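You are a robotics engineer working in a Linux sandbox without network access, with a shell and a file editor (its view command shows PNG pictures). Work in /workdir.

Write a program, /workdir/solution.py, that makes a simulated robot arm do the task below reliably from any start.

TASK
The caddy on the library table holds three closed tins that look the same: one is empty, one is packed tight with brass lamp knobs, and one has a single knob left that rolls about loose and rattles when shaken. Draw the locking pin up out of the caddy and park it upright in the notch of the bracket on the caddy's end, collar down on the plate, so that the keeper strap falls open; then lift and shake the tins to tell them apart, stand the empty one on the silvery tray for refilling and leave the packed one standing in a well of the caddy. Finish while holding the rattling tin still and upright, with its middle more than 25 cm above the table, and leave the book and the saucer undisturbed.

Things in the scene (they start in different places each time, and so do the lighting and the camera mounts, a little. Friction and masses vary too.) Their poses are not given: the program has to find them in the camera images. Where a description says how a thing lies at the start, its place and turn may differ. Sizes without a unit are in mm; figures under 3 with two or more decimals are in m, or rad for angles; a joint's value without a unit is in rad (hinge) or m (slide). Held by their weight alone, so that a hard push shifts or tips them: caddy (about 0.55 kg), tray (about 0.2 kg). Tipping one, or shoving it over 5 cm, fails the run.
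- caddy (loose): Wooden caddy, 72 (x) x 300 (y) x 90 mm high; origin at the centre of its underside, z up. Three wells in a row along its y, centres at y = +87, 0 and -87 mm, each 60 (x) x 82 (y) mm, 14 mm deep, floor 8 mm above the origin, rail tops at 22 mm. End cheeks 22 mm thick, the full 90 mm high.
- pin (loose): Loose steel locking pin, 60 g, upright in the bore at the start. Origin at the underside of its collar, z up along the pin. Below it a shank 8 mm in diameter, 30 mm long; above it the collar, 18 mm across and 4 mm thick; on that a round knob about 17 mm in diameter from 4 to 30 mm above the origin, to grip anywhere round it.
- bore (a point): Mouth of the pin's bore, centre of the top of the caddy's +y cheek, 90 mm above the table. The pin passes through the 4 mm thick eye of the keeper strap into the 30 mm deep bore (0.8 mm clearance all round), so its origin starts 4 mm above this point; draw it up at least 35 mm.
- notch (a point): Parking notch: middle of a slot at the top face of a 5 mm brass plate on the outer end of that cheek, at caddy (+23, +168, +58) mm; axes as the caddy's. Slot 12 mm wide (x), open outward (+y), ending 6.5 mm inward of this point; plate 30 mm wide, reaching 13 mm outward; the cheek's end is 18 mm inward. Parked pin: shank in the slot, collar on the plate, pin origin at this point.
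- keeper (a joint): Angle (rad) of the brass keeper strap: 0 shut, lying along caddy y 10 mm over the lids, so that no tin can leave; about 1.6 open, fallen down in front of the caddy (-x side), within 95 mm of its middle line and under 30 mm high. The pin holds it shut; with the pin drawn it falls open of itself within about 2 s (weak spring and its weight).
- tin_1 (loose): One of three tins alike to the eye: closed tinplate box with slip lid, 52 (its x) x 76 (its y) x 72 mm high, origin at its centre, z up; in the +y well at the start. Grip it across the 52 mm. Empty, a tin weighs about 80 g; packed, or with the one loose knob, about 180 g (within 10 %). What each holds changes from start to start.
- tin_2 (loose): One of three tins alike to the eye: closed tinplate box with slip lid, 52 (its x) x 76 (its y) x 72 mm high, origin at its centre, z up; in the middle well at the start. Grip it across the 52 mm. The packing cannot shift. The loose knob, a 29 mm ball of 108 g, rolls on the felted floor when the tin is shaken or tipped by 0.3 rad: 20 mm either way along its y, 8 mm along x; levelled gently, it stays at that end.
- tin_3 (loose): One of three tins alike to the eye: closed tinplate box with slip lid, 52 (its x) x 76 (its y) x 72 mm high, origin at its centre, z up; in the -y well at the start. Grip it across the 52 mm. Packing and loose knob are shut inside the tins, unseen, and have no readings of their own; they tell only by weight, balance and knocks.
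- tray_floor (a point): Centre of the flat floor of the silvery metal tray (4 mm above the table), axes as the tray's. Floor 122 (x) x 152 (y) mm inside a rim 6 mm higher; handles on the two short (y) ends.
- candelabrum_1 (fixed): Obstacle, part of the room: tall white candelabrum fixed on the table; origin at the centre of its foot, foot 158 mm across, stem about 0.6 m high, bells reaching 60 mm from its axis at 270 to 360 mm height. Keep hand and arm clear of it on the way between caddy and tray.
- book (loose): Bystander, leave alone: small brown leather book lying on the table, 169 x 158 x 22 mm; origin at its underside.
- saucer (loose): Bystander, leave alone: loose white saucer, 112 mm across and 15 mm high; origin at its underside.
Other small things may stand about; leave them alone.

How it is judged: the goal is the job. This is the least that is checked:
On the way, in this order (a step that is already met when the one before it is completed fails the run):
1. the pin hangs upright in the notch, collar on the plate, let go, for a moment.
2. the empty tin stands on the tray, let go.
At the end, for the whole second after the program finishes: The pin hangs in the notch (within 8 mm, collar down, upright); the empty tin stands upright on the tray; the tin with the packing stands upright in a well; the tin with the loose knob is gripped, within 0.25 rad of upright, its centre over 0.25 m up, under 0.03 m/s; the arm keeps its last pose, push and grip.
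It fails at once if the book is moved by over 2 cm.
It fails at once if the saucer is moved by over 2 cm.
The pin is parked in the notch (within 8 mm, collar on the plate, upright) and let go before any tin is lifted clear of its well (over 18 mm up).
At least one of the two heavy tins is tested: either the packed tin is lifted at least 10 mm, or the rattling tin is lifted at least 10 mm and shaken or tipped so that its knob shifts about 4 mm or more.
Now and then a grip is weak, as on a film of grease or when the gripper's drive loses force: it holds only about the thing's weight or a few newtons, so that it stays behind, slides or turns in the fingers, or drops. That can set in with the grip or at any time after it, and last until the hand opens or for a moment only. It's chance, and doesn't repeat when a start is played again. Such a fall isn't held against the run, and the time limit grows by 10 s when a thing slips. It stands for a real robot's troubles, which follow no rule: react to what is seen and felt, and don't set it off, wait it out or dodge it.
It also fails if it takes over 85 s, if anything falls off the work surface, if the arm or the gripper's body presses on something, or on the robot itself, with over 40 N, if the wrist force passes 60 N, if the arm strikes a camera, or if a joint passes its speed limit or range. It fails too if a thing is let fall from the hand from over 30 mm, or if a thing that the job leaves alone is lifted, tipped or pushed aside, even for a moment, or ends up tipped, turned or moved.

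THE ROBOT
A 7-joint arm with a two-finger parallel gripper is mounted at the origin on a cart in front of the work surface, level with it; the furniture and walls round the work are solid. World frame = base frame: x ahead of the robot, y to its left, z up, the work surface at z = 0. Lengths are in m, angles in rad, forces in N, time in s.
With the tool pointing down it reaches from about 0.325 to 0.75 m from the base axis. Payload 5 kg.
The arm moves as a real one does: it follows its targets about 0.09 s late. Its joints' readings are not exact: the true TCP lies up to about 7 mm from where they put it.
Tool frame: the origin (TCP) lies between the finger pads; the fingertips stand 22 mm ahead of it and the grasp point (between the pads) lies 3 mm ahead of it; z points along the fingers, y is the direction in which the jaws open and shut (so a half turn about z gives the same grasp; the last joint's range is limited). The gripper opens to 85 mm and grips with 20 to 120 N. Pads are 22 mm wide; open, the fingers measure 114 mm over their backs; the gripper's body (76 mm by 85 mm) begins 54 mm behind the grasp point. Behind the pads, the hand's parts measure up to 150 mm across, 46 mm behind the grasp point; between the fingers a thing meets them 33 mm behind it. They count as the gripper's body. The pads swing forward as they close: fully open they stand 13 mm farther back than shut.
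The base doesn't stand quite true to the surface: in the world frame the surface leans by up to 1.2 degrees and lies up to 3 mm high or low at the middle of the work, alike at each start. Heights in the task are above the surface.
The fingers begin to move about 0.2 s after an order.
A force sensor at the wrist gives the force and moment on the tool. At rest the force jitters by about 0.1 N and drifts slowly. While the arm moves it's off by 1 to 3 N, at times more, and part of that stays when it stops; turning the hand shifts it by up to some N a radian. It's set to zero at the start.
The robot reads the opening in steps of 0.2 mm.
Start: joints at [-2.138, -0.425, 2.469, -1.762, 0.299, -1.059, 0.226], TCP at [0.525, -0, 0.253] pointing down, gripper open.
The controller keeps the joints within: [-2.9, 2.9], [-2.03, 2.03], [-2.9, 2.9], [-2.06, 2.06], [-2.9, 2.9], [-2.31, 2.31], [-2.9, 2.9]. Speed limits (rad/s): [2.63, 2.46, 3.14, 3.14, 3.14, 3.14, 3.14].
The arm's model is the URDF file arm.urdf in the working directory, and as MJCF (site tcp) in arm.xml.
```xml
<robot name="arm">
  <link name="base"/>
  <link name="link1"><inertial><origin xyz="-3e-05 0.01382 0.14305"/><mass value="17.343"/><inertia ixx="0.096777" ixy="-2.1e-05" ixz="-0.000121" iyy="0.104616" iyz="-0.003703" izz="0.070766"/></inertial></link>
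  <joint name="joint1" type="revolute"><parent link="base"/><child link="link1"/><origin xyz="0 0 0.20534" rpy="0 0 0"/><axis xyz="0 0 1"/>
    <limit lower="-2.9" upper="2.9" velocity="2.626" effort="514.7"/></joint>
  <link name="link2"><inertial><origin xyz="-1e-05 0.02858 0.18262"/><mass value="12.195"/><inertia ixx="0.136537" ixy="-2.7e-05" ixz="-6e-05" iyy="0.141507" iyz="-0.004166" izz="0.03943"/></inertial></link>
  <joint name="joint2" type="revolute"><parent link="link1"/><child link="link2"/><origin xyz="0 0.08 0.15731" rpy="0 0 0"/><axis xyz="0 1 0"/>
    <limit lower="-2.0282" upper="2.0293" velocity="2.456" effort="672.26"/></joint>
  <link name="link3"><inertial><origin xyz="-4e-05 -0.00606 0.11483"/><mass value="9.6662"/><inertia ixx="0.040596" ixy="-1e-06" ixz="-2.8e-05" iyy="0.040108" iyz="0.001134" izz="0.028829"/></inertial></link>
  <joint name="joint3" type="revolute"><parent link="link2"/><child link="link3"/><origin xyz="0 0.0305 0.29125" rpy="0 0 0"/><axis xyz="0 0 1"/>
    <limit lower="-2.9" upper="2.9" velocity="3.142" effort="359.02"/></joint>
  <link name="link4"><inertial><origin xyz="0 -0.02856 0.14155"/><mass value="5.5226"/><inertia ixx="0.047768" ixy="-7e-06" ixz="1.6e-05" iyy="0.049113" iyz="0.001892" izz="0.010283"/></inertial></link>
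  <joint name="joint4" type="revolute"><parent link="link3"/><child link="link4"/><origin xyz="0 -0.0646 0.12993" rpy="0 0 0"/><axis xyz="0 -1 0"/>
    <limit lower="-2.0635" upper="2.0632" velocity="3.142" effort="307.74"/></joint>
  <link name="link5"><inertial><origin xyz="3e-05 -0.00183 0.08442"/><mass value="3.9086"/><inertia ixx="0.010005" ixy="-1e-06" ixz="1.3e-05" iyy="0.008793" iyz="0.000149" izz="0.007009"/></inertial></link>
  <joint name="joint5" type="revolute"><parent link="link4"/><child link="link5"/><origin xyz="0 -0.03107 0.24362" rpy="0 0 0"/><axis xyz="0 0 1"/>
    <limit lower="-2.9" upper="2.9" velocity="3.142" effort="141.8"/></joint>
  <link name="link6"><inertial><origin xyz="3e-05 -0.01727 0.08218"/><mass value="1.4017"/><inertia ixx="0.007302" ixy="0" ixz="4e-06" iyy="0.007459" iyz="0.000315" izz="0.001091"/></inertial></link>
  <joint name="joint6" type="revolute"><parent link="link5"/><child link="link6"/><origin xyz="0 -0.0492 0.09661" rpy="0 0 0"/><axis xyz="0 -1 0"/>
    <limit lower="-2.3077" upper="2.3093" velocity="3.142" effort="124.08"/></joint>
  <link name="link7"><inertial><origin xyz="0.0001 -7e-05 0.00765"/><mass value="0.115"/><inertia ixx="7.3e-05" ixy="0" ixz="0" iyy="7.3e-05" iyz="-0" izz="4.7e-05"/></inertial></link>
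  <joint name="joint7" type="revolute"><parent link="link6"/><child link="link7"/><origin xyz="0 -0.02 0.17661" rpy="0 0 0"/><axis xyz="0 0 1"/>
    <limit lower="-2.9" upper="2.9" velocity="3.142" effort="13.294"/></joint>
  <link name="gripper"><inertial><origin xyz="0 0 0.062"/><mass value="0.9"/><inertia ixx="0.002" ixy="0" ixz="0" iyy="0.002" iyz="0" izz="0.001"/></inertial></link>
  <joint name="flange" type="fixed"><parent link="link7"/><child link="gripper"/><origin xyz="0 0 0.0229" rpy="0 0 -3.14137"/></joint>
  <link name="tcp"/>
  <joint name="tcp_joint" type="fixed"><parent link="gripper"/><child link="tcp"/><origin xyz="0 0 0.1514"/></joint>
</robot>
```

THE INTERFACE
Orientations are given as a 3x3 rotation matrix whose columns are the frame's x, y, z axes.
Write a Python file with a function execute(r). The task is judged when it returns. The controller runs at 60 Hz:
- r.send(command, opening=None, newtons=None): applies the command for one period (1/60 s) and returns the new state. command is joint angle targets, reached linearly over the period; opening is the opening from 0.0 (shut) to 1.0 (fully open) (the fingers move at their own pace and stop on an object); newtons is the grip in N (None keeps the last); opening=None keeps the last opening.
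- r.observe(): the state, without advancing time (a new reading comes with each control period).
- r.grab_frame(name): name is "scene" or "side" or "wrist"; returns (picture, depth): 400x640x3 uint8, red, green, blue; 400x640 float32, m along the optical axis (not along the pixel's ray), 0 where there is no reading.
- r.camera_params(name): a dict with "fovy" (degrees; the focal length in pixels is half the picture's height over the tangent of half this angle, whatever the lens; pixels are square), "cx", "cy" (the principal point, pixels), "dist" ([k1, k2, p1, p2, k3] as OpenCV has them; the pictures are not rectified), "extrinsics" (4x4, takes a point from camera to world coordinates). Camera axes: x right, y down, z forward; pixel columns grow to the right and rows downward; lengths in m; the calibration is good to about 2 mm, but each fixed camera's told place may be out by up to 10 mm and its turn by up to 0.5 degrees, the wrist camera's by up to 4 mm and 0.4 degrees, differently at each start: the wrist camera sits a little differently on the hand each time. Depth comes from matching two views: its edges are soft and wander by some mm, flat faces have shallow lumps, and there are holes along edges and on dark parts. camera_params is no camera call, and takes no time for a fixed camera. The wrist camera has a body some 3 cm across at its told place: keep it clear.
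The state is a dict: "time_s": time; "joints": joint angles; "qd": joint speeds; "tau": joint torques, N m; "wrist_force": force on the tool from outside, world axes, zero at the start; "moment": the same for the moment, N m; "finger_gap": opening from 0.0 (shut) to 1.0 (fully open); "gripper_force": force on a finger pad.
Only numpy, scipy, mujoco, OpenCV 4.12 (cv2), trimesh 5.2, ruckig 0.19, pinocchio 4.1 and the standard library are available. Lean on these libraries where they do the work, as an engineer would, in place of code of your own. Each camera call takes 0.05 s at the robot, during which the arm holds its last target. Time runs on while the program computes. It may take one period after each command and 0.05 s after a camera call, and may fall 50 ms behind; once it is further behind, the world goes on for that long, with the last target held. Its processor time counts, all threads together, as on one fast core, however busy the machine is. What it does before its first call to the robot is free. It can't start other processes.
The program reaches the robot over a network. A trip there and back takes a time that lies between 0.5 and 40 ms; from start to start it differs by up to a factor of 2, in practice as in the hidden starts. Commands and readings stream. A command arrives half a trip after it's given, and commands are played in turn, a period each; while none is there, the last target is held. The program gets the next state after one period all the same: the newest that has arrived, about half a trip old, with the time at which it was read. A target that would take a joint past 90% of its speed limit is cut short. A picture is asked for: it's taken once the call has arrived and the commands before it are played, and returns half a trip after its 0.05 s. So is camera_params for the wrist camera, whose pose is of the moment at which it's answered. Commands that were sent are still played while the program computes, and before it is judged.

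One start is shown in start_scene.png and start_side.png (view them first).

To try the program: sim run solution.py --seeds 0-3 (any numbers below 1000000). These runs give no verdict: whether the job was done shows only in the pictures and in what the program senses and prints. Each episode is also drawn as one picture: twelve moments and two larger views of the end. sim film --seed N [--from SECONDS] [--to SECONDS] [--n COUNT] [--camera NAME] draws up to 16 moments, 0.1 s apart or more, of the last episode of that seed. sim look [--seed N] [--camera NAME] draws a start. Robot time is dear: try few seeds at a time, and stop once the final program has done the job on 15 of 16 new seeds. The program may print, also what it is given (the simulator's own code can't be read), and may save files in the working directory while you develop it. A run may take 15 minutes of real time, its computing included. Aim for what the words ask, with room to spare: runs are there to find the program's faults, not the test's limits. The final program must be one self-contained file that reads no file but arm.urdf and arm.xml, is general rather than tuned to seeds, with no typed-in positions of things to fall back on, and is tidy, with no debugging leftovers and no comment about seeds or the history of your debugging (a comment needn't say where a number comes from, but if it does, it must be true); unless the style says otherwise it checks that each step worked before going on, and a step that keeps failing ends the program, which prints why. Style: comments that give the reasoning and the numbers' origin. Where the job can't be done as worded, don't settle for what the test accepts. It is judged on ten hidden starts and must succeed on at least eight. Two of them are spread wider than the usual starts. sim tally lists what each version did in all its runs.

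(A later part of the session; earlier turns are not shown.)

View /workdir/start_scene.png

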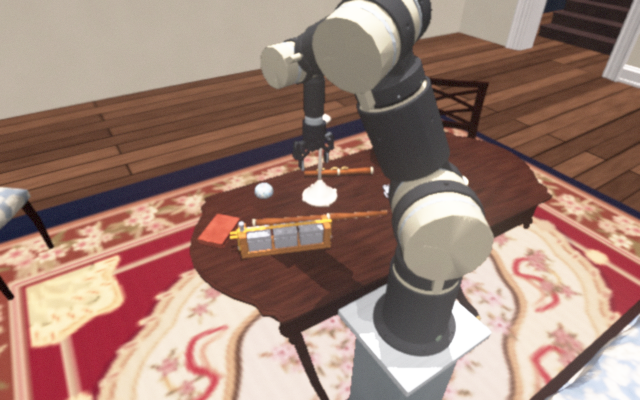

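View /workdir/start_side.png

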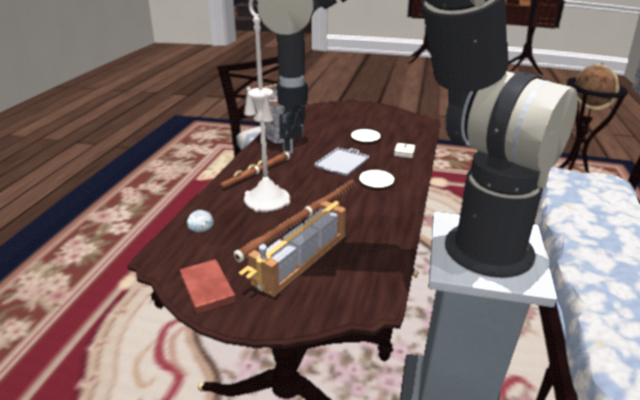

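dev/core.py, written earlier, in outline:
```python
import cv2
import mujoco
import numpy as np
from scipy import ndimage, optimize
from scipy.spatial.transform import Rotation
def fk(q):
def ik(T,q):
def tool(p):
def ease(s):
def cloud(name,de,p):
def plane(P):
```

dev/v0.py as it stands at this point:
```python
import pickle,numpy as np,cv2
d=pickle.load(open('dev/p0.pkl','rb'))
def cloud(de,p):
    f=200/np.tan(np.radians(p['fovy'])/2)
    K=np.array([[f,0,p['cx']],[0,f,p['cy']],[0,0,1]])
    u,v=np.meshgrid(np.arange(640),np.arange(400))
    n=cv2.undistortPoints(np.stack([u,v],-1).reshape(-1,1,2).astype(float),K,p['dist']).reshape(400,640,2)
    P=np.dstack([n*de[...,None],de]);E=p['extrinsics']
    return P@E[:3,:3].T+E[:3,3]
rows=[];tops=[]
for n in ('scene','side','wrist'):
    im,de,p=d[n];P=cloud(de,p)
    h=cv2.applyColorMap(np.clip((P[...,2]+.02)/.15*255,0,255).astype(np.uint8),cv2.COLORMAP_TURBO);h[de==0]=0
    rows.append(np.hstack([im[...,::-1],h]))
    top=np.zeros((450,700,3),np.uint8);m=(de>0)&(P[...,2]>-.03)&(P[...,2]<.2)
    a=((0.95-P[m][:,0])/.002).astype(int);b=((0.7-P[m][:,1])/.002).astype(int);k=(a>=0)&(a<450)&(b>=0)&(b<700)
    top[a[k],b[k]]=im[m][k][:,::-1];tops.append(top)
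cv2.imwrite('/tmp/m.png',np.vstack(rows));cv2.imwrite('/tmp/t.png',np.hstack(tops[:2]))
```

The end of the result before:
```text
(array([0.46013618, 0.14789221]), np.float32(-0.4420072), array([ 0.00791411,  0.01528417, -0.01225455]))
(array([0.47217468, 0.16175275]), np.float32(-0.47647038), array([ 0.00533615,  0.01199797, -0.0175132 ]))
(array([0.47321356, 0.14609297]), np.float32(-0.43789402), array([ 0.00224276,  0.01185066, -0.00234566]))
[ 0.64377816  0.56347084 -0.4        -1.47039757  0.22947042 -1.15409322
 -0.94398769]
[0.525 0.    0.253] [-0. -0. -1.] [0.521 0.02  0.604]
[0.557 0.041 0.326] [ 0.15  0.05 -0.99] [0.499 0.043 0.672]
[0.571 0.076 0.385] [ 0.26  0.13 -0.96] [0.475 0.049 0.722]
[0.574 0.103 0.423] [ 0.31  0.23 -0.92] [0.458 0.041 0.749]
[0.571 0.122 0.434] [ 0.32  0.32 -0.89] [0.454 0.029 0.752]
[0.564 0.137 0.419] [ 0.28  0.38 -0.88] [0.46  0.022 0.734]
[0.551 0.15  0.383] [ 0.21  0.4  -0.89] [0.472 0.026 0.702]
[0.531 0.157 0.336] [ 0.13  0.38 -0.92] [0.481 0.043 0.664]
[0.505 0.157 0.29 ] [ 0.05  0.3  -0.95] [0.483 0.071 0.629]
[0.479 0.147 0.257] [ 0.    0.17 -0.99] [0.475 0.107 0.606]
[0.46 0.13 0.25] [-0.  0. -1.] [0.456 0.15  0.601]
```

```bash
cd /workdir; sim run dev/probe1.py --seeds 0-2; ls dev pics
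```

```text
seed 0: ran (11.27 s)
  peaks (forces smoothed over 0.04 s; joint_speed as a share of its limit): {'wrist_N': 1.41, 'joint_speed': 0.81}
  printed:
    [0.46834434 0.15941599] -0.46998724 [ 0.00389401  0.01269338 -0.01725495]
seed 1: ran (11.27 s)
  peaks (forces smoothed over 0.04 s; joint_speed as a share of its limit): {'wrist_N': 1.55, 'joint_speed': 0.84}
  printed:
    [0.44918691 0.23040982] -0.18890508 [ 0.00824561  0.00695587 -0.01057283]
seed 2: ran (11.27 s)
  peaks (forces smoothed over 0.04 s; joint_speed as a share of its limit): {'wrist_N': 1.46, 'joint_speed': 0.83}
  printed:
    [0.46078233 0.2094324 ] -0.3309979 [ 0.01821013  0.0150298  -0.02110253]
seed 0 drawn, picture: /workdir/pics/film_4_0.png
seed 1 drawn, picture: /workdir/pics/film_4_1.png
seed 2 drawn, picture: /workdir/pics/film_4_2.png
3 run
dev:
core.py
kin.py
kin2.py
kin3.py
p0.pkl
p1_4491.pkl
p1_4607.pkl
p1_4683.pkl
p1_tail.py
probe0.py
probe1.py
v0.py

pics:
film_4_0.png
film_4_1.png
film_4_2.png
look_1.png
look_10.png
look_11.png
look_12.png
look_2.png
look_3.png
look_4.png
look_5.png
look_6.png
look_7.png
look_8.png
look_9.png
```

```bash
cd /workdir; cat > dev/v1.py <<'E'
import sys;sys.path.insert(0,'dev')
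from core import *
import pickle
np.set_printoptions(precision=4,suppress=True,linewidth=170)
d=pickle.load(open('dev/p1_4683.pkl','rb'));rows=[]
for n in ('start','over','pin','pin_half','pin_shut','tray'):
    im,de,p,s,q=d[n];P=cloud('w',de,p)
    print(n,(np.linalg.inv(fk(s['joints']))@p['extrinsics'])[:3].ravel(),(fk(q)-fk(s['joints']))[:3,3],s['wrist_force'],s['moment'],s['finger_gap'],plane(P[de>0]))
    h=cv2.applyColorMap(np.clip((P[...,2]+.02)/.22*255,0,255).astype(np.uint8),cv2.COLORMAP_TURBO);h[de==0]=0
    if n not in('start','pin_half'):rows.append(np.hstack([im[...,::-1],h]))
cv2.imwrite('/tmp/m.png',np.vstack(rows))
E
python dev/v1.py
```

View /tmp/m.png

View /workdir/pics/film_4_0.png

```text
start [ 0.     -0.965  -0.2623  0.0662  1.      0.0001 -0.0003 -0.0139  0.0003 -0.2623  0.965  -0.1204] [-0. -0. -0.] [-0.1432  0.1077 -0.1716] [ 0.0015 -0.0001  0.0103] 1.0001170960187353 [ 0.0022  0.0118 -0.0023]
over [ 0.     -0.965  -0.2623  0.0662  1.      0.0001 -0.0002 -0.0139  0.0002 -0.2623  0.965  -0.1204] [-0.0004  0.0008 -0.0005] [-0.8906  0.0785 -0.0506] [-0.0168  0.0374  0.0102] 1.0001170960187353 [-0.0011  0.0066 -0.001 ]
pin [ 0.     -0.965  -0.2624  0.0661  1.      0.0001 -0.0002 -0.0139  0.0003 -0.2624  0.965  -0.1204] [-0.0007 -0.0003 -0.0026] [-1.2406 -0.2047  0.0876] [-0.0168  0.0451  0.0121] 1.0001170960187353 [-0.0012  0.0024 -0.0001]
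pin_half [ 0.     -0.965  -0.2623  0.0662  1.      0.0001 -0.0002 -0.0139  0.0003 -0.2623  0.965  -0.1204] [0.0003 0.0003 0.001 ] [-1.2101 -0.3594  0.1977] [-0.0161  0.0454  0.0077] 0.39959016393442626 [ 0.0008  0.0048 -0.0001]
pin_shut [ 0.     -0.965  -0.2623  0.0662  1.      0.0001 -0.0002 -0.0139  0.0003 -0.2623  0.965  -0.1204] [0.0003 0.0003 0.001 ] [-1.4277 -0.5218  0.0144] [-0.0061  0.042   0.0086] 0.0 [ 0.0008  0.005  -0.0002]
tray [ 0.     -0.965  -0.2624  0.0662  1.      0.0001 -0.0003 -0.0139  0.0003 -0.2624  0.965  -0.1204] [-0.0009 -0.0011 -0.0007] [-0.8771  0.007  -0.392 ] [0.0059 0.0149 0.0052] 1.0001170960187353 [-0.0006  0.0138 -0.0007]
```

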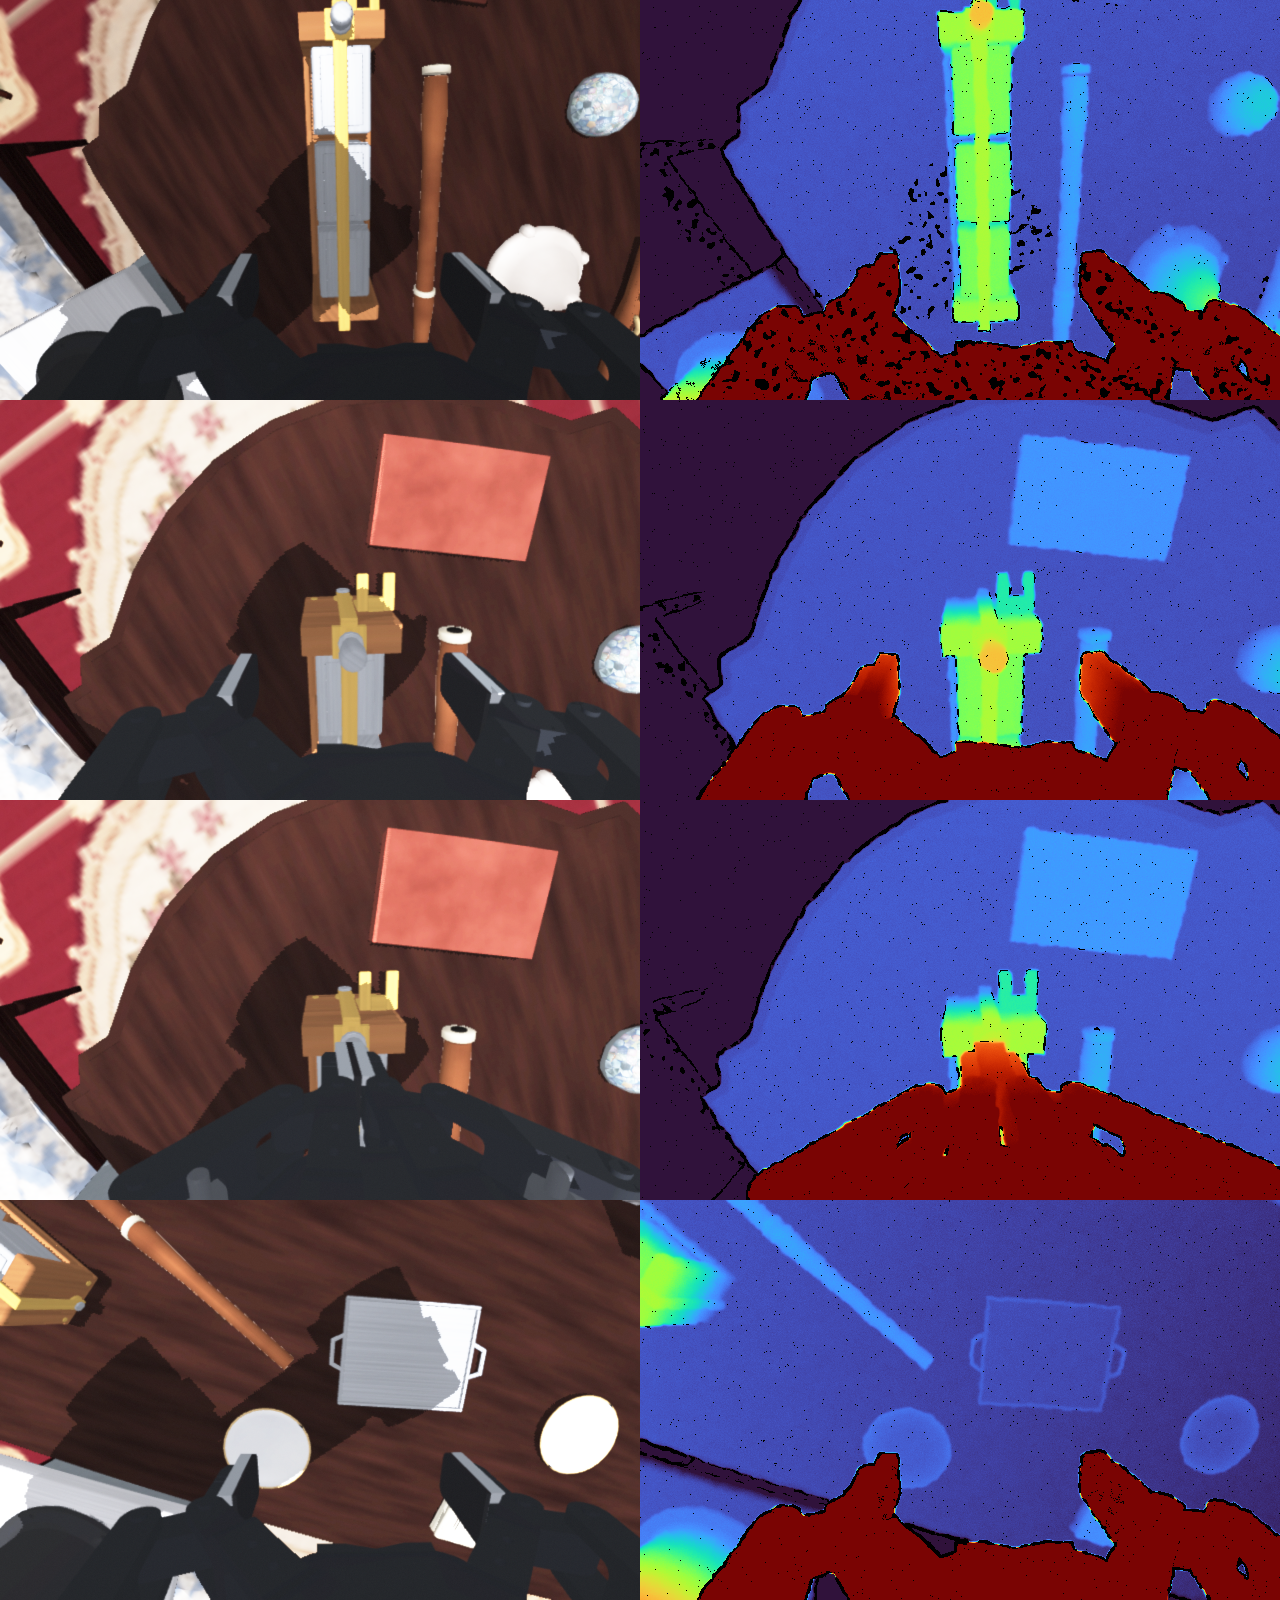

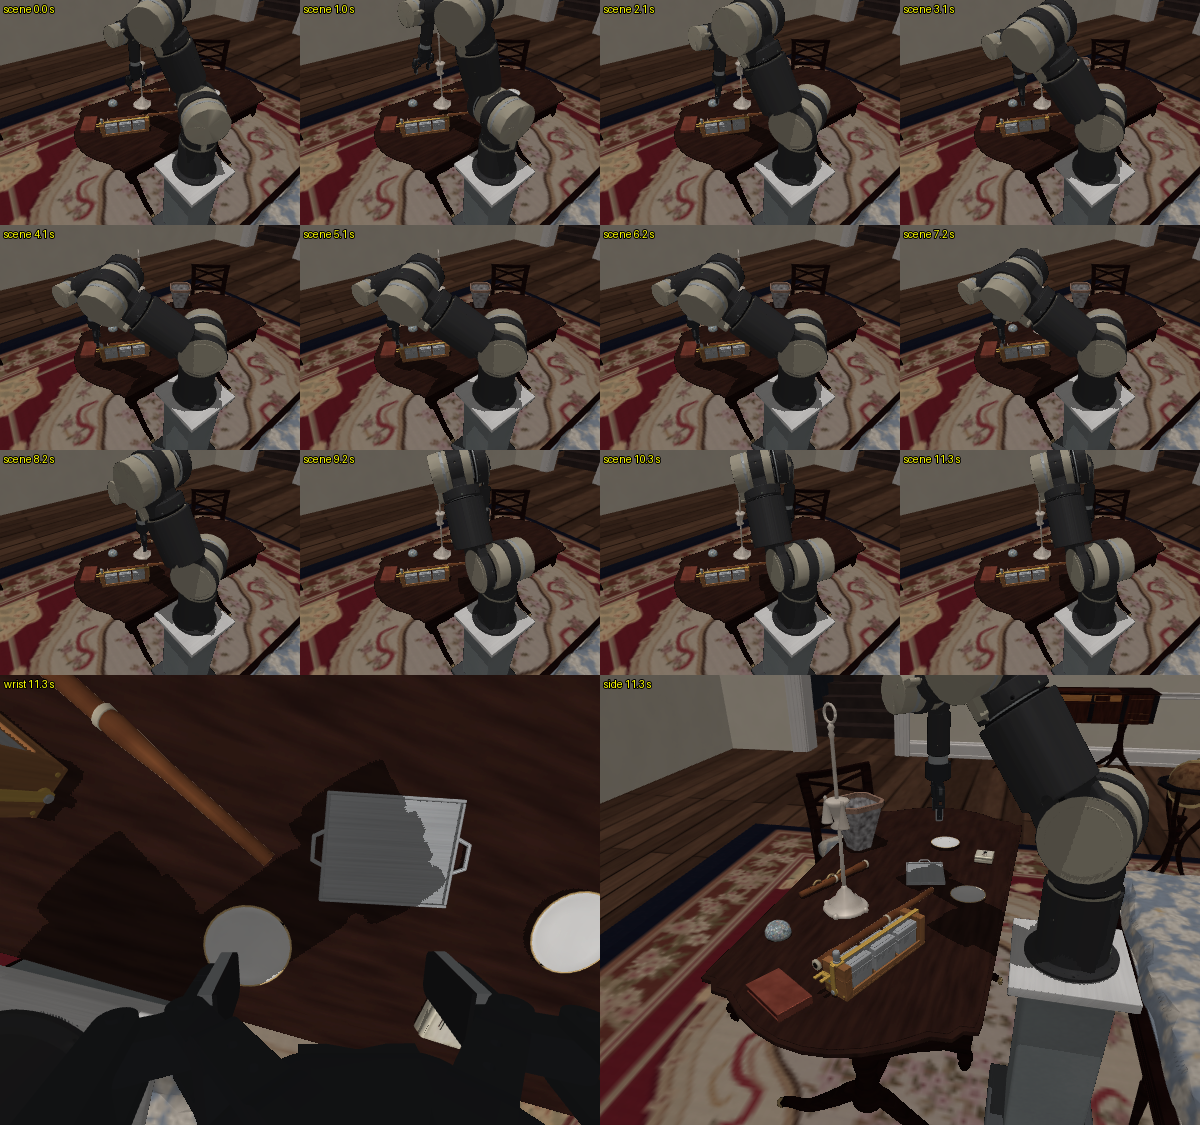

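```bash
cd /workdir; python -c "import matplotlib; print(matplotlib.__version__)"; cat > dev/plot.py <<'E'
import numpy as np,cv2
COL=[(0,0,255),(0,160,0),(255,0,0),(0,0,0),(200,0,200),(0,160,200),(120,120,120)]
def plot(t,series,fn,W=1500,H=230,marks=()):
    out=[]
    for name,Y in series:
        Y=np.array(Y).reshape(len(t),-1);im=np.full((H,W,3),255,np.uint8);lo,hi=Y.min(),Y.max()+1e-9
        X=lambda x:60+(x-t[0])/(t[-1]-t[0])*(W-70)
        for v in np.linspace(lo,hi,6):
            y=int(H-15-(v-lo)/(hi-lo)*(H-30));cv2.line(im,(60,y),(W,y),(225,225,225));cv2.putText(im,'%.3g'%v,(0,y+4),0,.4,(0,0,0))
        for x in np.arange(np.ceil(t[0]),t[-1],1 if t[-1]-t[0]<40 else 2):
            cv2.line(im,(int(X(x)),0),(int(X(x)),H),(225,225,225));cv2.putText(im,'%d'%x,(int(X(x)),H-2),0,.4,(0,0,0))
        for k in range(Y.shape[1]):cv2.polylines(im,[np.c_[X(np.array(t)),H-15-(Y[:,k]-lo)/(hi-lo)*(H-30)].astype(np.int32)],False,COL[k])
        cv2.putText(im,name,(70,14),0,.5,(0,0,0));out.append(im)
    cv2.imwrite(fn,np.vstack(out))
E
cat > dev/v2.py <<'E'
import sys;sys.path.insert(0,'dev')
from core import *
import core
from plot import plot
import pickle,glob
np.set_printoptions(precision=4,suppress=True,linewidth=170)
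rows=[]
for f in ('4683','4491','4607'):
    d=pickle.load(open(f'dev/p1_{f}.pkl','rb'));core.RAYS.clear();row=[]
    for n in ('pin','pin_half','pin_shut'):
        im,de,p,s,q=d[n];p=dict(p);p['extrinsics']=np.linalg.inv(fk(s['joints']))@p['extrinsics']
        if n=='pin':print(p['extrinsics'][:3].ravel(),p['fovy'],p['cx'],p['cy'],p['dist'])
        P=cloud('w',de,p);m=(de>0)&(P[...,2]<.035)&(P[...,2]>-.04)&(abs(P[...,1])<.07);Q=P[m];C=im[m][:,::-1]
        a=np.full((400,560,3),255,np.uint8)
        for (u,v) in ((Q[:,1]*4000+280,140-Q[:,2]*4000),(Q[:,1]*4000+280,330-Q[:,0]*4000)):
            k=(v>=0)&(v<400)&(Q[:,2]>-.025);a[v[k].astype(int),u[k].astype(int)]=C[k]
        cv2.line(a,(280,0),(280,400),(0,0,255));cv2.line(a,(0,140),(560,140),(0,0,255));cv2.line(a,(0,330),(560,330),(0,0,255));row.append(a)
    rows.append(np.hstack(row))
cv2.imwrite('/tmp/t.png',np.vstack(rows))
L=d['log'];t=[s['time_s'] for q,s in L]
plot(t,[('err',[np.clip((fk(s['joints'])-fk(q))[:3,3]*1e3,-5,5) for q,s in L]),('qerr',[np.clip((s['joints']-q)*1e3,-8,8) for q,s in L]),('F',[s['wrist_force'] for q,s in L]),('M',[s['moment'] for q,s in L]),('gap',[s['finger_gap'] for q,s in L])],'/tmp/m.png')
E
python dev/v2.py
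```

View /tmp/m.png

View /tmp/t.png

```text
[ 0.     -0.965  -0.2624  0.0661  1.      0.0001 -0.0002 -0.0139  0.0003 -0.2624  0.965  -0.1204] 66.30918406586407 318.17319351079965 201.46008576730895 [-0.0499  0.      0.      0.      0.    ]
[ 0.     -0.965  -0.2623  0.0662  1.      0.0001 -0.0003 -0.0139  0.0003 -0.2623  0.965  -0.1204] 66.30918406586407 318.17319351079965 201.46008576730895 [-0.0499  0.      0.      0.      0.    ]
[ 0.     -0.965  -0.2623  0.0661  1.      0.0001 -0.0002 -0.0139  0.0002 -0.2623  0.965  -0.1204] 66.30918406586407 318.17319351079965 201.46008576730895 [-0.0499  0.      0.      0.      0.    ]
Traceback (most recent call last):
  File "<string>", line 1, in <module>
    import matplotlib; print(matplotlib.__version__)
    ^^^^^^^^^^^^^^^^^
ModuleNotFoundError: No module named 'matplotlib'
```

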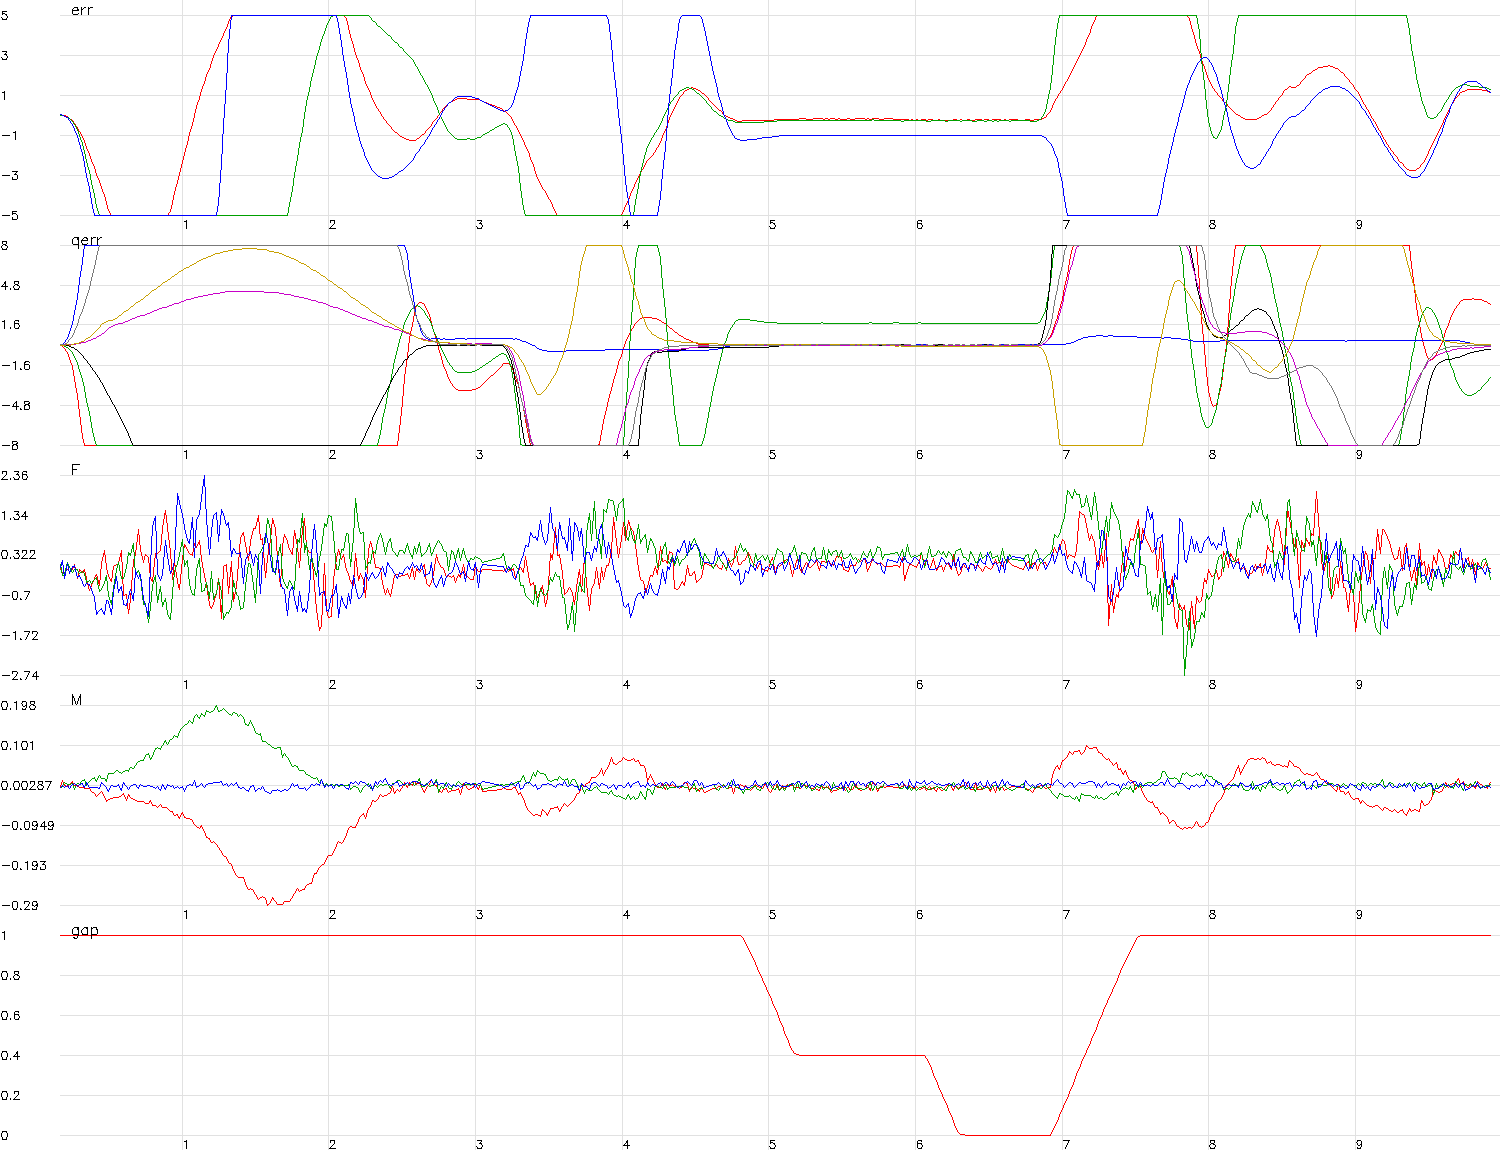

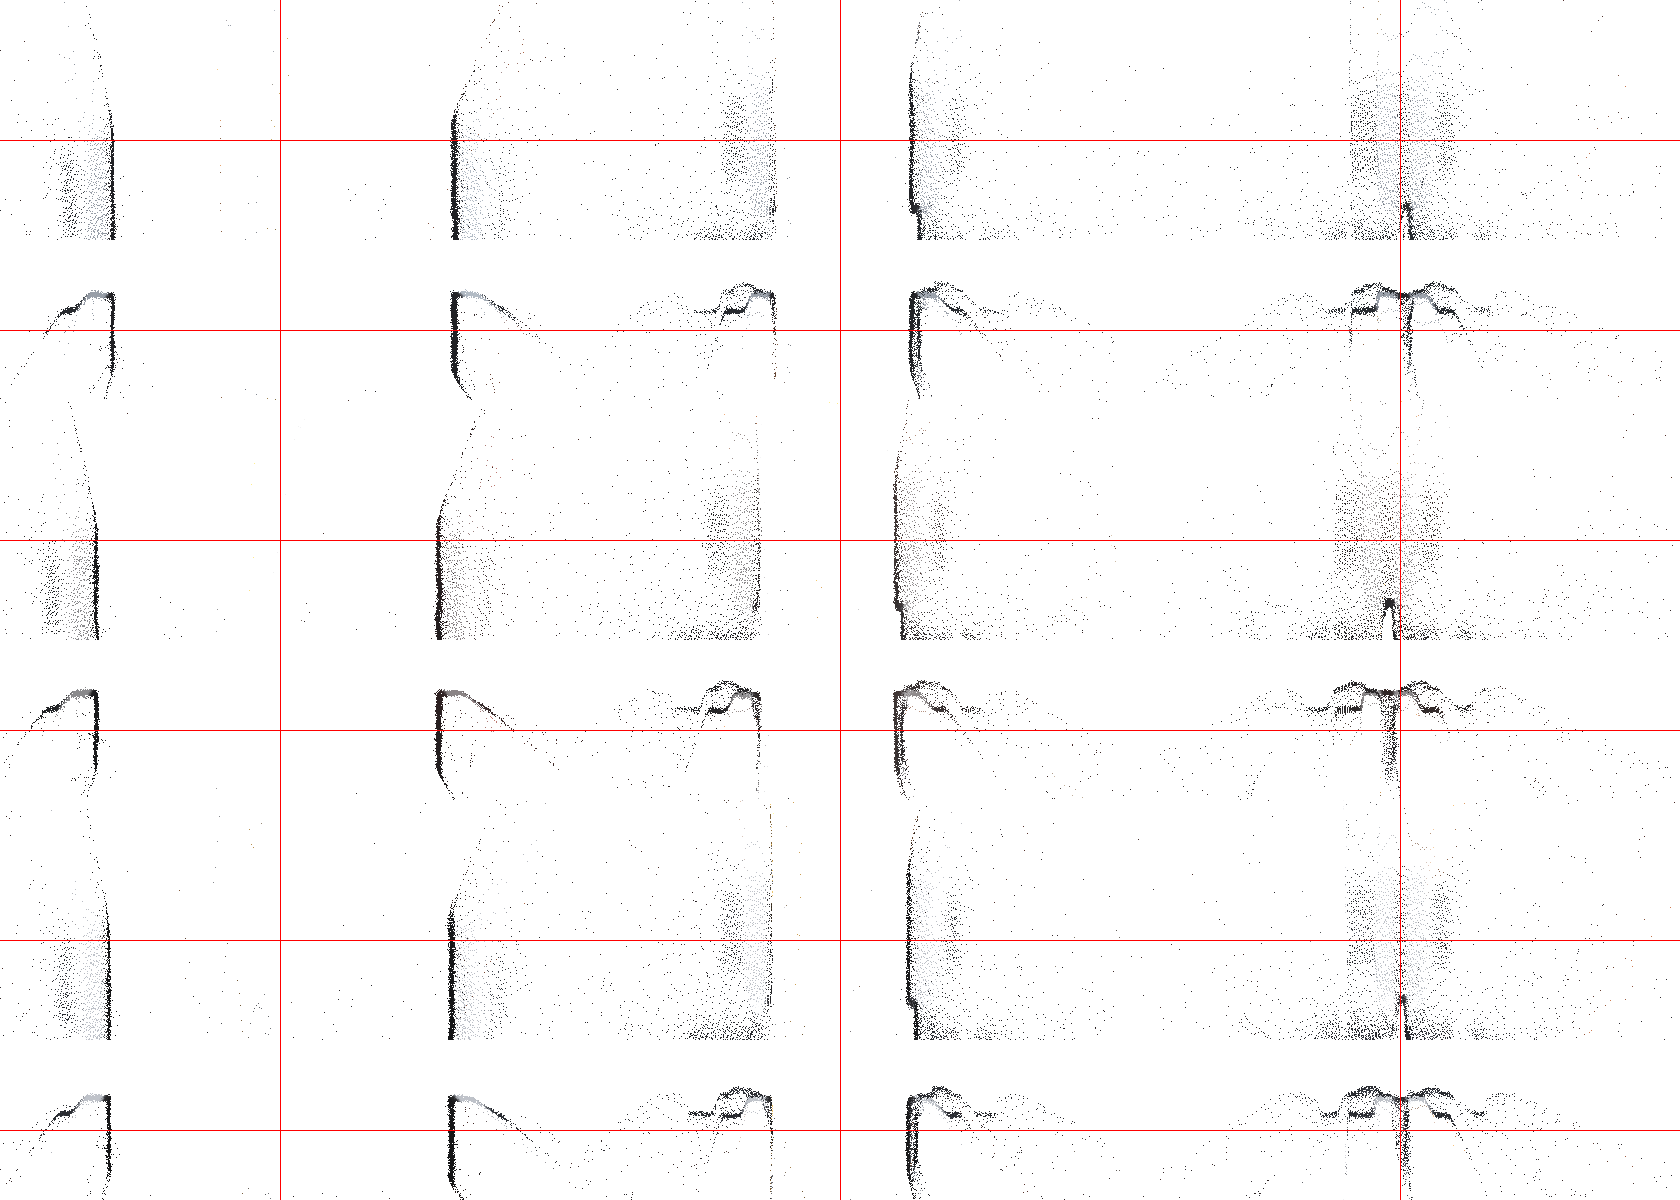

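```bash
cd /workdir; cat > dev/v3.py <<'E'
import sys;sys.path.insert(0,'dev')
from core import *
import pickle
from scipy.signal import savgol_filter as sg
np.set_printoptions(precision=4,suppress=True,linewidth=170)
for f in ('4683','4491','4607'):
    L=pickle.load(open(f'dev/p1_{f}.pkl','rb'))['log']
    t=np.array([s['time_s'] for q,s in L]);print(np.unique(np.round(np.diff(t)*60,1),return_counts=True))
    qc=np.array([q for q,s in L]);q=np.array([s['joints'] for q,s in L]);v=sg(q,9,3,1,DT,axis=0);a=sg(q,11,3,2,DT,axis=0)
    Ma=[];Mm=np.zeros((7,7))
    for i in range(len(q)):
        DATA.qpos[:]=q[i];mujoco.mj_forward(MODEL,DATA);r=np.zeros(7);mujoco.mj_mulM(MODEL,DATA,r,a[i].copy());Ma.append(r)
    Ma=np.array(Ma)
    for j in range(7):
        best=[]
        for d in range(0,6):
            k=np.arange(10,len(q)-10);y=qc[k-d,j]-q[k,j];A=np.c_[v[k,j],a[k,j],np.tanh(v[k,j]/.01)];c=np.linalg.lstsq(A,y,rcond=None)[0]
            A2=np.c_[v[k,j],Ma[k,j],np.tanh(v[k,j]/.01)];c2=np.linalg.lstsq(A2,y,rcond=None)[0]
            best.append((np.std(A@c-y)*1e3,d,c,np.std(A2@c2-y)*1e3,1/c2[1]))
        print(j,min(best,key=lambda b:b[0]),best[0][:3])
E
python dev/v3.py
cat > dev/v4.py <<'E'
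import sys;sys.path.insert(0,'dev')
from core import *
import pickle
rows=[]
for f in ('4683','4491'):
  d=pickle.load(open(f'dev/p1_{f}.pkl','rb'))
  im,de,p,s,q=d['over'];P=cloud('w',de,p);c,yaw,pl=coarse(P[(de>0)&(P[...,2]<.15)]);ex=np.array([np.cos(yaw),np.sin(yaw)]);ey=np.array([-ex[1],ex[0]])
  for n in ('over','pin'):
    im,de,p,s,q=d[n];P=cloud('w',de,p);pl=plane(P[de>0]);C=im[de>0][:,::-1];P=P[de>0];h=P[:,2]-P[:,:2]@pl[:2]-pl[2];x=(P[:,:2]-c)@ex;y=(P[:,:2]-c)@ey
    k=(abs(x)<.049)&(abs(y)<.199)&(h<.14)&(h>0);o=np.argsort(h[k]);x,y,h,C=x[k][o],y[k][o],h[k][o],C[k][o]
    a=np.full((400,1600,3),255,np.uint8);H=cv2.applyColorMap((np.clip((h-.05)/.08,0,1)*255).astype(np.uint8),cv2.COLORMAP_TURBO)[:,0]
    for dx in(0,1):
      for dy in (0,1):a[(x*4000+200).astype(int)+dx,(y*4000+800).astype(int)+dy]=H
    rows.append(a)
    print(np.percentile(h[h>.115],[10,50,90]))
cv2.imwrite('/tmp/m.png',np.vstack(rows))
cv2.imwrite('/tmp/t.png',cv2.resize(d['pin'][0][130:330,230:470,::-1],None,fx=4,fy=4,interpolation=cv2.INTER_CUBIC))
E
python dev/v4.py
```

View /tmp/m.png

View /tmp/t.png

```text
(array([1. , 4. , 4.5, 7. ]), array([565,   2,   1,   1]))
0 (np.float64(1.032072699070556), 2, array([ 0.0486,  0.0041, -0.0004]), np.float64(1.012826899187897), np.float64(8384.641072973503)) (np.float64(1.252709261461703), 0, array([ 0.0814,  0.0063, -0.0004]))
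1 (np.float64(1.580955457347593), 2, array([ 0.0482,  0.0065, -0.001 ]), np.float64(1.5935505542096757), np.float64(10273.641755829258)) (np.float64(2.064008591409142), 0, array([ 0.0799,  0.0085, -0.0011]))
2 (np.float64(0.3597757669969565), 5, array([-0.002 ,  0.0007, -0.0011]), np.float64(0.3785726965942774), np.float64(16781.50597040439)) (np.float64(0.43558843490714927), 0, array([ 0.0805,  0.0039, -0.0001]))
3 (np.float64(0.6479108625568287), 4, array([ 0.0144, -0.0001,  0.0002]), np.float64(0.647678745929303), np.float64(-53176.571783067884)) (np.float64(0.766630958196271), 0, array([0.0797, 0.0031, 0.0006]))
4 (np.float64(0.3115301638659308), 5, array([-0.0013, -0.0004,  0.001 ]), np.float64(0.31914972543467107), np.float64(-5206.523438594857)) (np.float64(0.4584029237458514), 0, array([0.0819, 0.003 , 0.0009]))
5 (np.float64(0.2975571396699883), 5, array([-0.003 , -0.0008,  0.0008]), np.float64(0.32746275848235334), np.float64(-1487.1050272770813)) (np.float64(0.4413864289526958), 0, array([0.0804, 0.0027, 0.0007]))
6 (np.float64(0.14174760837189743), 4, array([ 0.014 , -0.0012,  0.0004]), np.float64(0.1433794585008115), np.float64(-61.898722554315654)) (np.float64(0.19910983111057648), 0, array([0.0808, 0.002 , 0.0003]))
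(array([1. , 4. , 4.5, 7.5]), array([565,   2,   1,   1]))
0 (np.float64(1.2486033176917362), 2, array([ 0.0488,  0.0042, -0.0004]), np.float64(1.237267120618238), np.float64(8383.259510519463)) (np.float64(1.5130954382163828), 0, array([ 0.0817,  0.0063, -0.0004]))
1 (np.float64(1.490598921937375), 2, array([ 0.0483,  0.0065, -0.0009]), np.float64(1.5048178026913768), np.float64(10170.64373493578)) (np.float64(1.8602755048410013), 0, array([ 0.0799,  0.0086, -0.0009]))
2 (np.float64(0.359828003554221), 5, array([-0.002 ,  0.0007, -0.001 ]), np.float64(0.3777651305214192), np.float64(17159.259267884438)) (np.float64(0.42853646685912916), 0, array([ 0.0805,  0.0039, -0.0001]))
3 (np.float64(0.6778541457218702), 4, array([ 0.0148, -0.0001,  0.0002]), np.float64(0.6779614343291447), np.float64(-55000.68210078929)) (np.float64(0.7971980113805275), 0, array([0.08  , 0.0031, 0.0005]))
4 (np.float64(0.32114692342670514), 5, array([-0.0012, -0.0004,  0.001 ]), np.float64(0.3274836161865519), np.float64(-6074.318246725229)) (np.float64(0.4683291498269579), 0, array([0.082 , 0.003 , 0.0009]))
5 (np.float64(0.3011704666556833), 4, array([ 0.014 , -0.0007,  0.0008]), np.float64(0.32191742351327984), np.float64(-1761.124858636884)) (np.float64(0.4550019408351844), 0, array([0.0804, 0.0027, 0.0007]))
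6 (np.float64(0.15709030528866352), 4, array([ 0.0141, -0.0012,  0.0004]), np.float64(0.15877338235134575), np.float64(-61.53407841722561)) (np.float64(0.2102666410891452), 0, array([0.0808, 0.002 , 0.0003]))
(array([1. , 4. , 4.5, 7.5]), array([565,   2,   1,   1]))
0 (np.float64(1.1428629985703422), 2, array([ 0.0487,  0.0042, -0.0003]), np.float64(1.1283591923712153), np.float64(8389.889284115672)) (np.float64(1.391233292790554), 0, array([ 0.0815,  0.0063, -0.0004]))
1 (np.float64(1.497312096625502), 2, array([ 0.0484,  0.0065, -0.001 ]), np.float64(1.5100106916251959), np.float64(10184.885982689293)) (np.float64(1.9125325547913106), 0, array([ 0.0801,  0.0085, -0.001 ]))
2 (np.float64(0.3559229301034866), 5, array([-0.002 ,  0.0007, -0.001 ]), np.float64(0.3753694703022762), np.float64(17007.746459823826)) (np.float64(0.4256905158076087), 0, array([ 0.0805,  0.0039, -0.0001]))
3 (np.float64(0.66698702579445), 4, array([ 0.0146, -0.0001,  0.0002]), np.float64(0.666812797434261), np.float64(-51756.90930901434)) (np.float64(0.7877153763133989), 0, array([0.0799, 0.0031, 0.0005]))
4 (np.float64(0.31532193176799206), 5, array([-0.0009, -0.0004,  0.001 ]), np.float64(0.32240585637297214), np.float64(-5202.874244682284)) (np.float64(0.4614885036513347), 0, array([0.0823, 0.003 , 0.0009]))
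5 (np.float64(0.2991622772655483), 4, array([ 0.0143, -0.0007,  0.0008]), np.float64(0.3228105761604156), np.float64(-1635.654807735079)) (np.float64(0.4462734894822106), 0, array([0.0807, 0.0026, 0.0007]))
6 (np.float64(0.15068757721966758), 4, array([ 0.0141, -0.0012,  0.0004]), np.float64(0.15255864103784045), np.float64(-61.382220946283894)) (np.float64(0.2063884925688064), 0, array([0.0808, 0.002 , 0.0003]))
[0.11796355 0.12324768 0.1245723 ]
[0.11785278 0.12332951 0.12461706]
[0.11863898 0.12359415 0.1250199 ]
[0.11758657 0.12380384 0.12529146]
```

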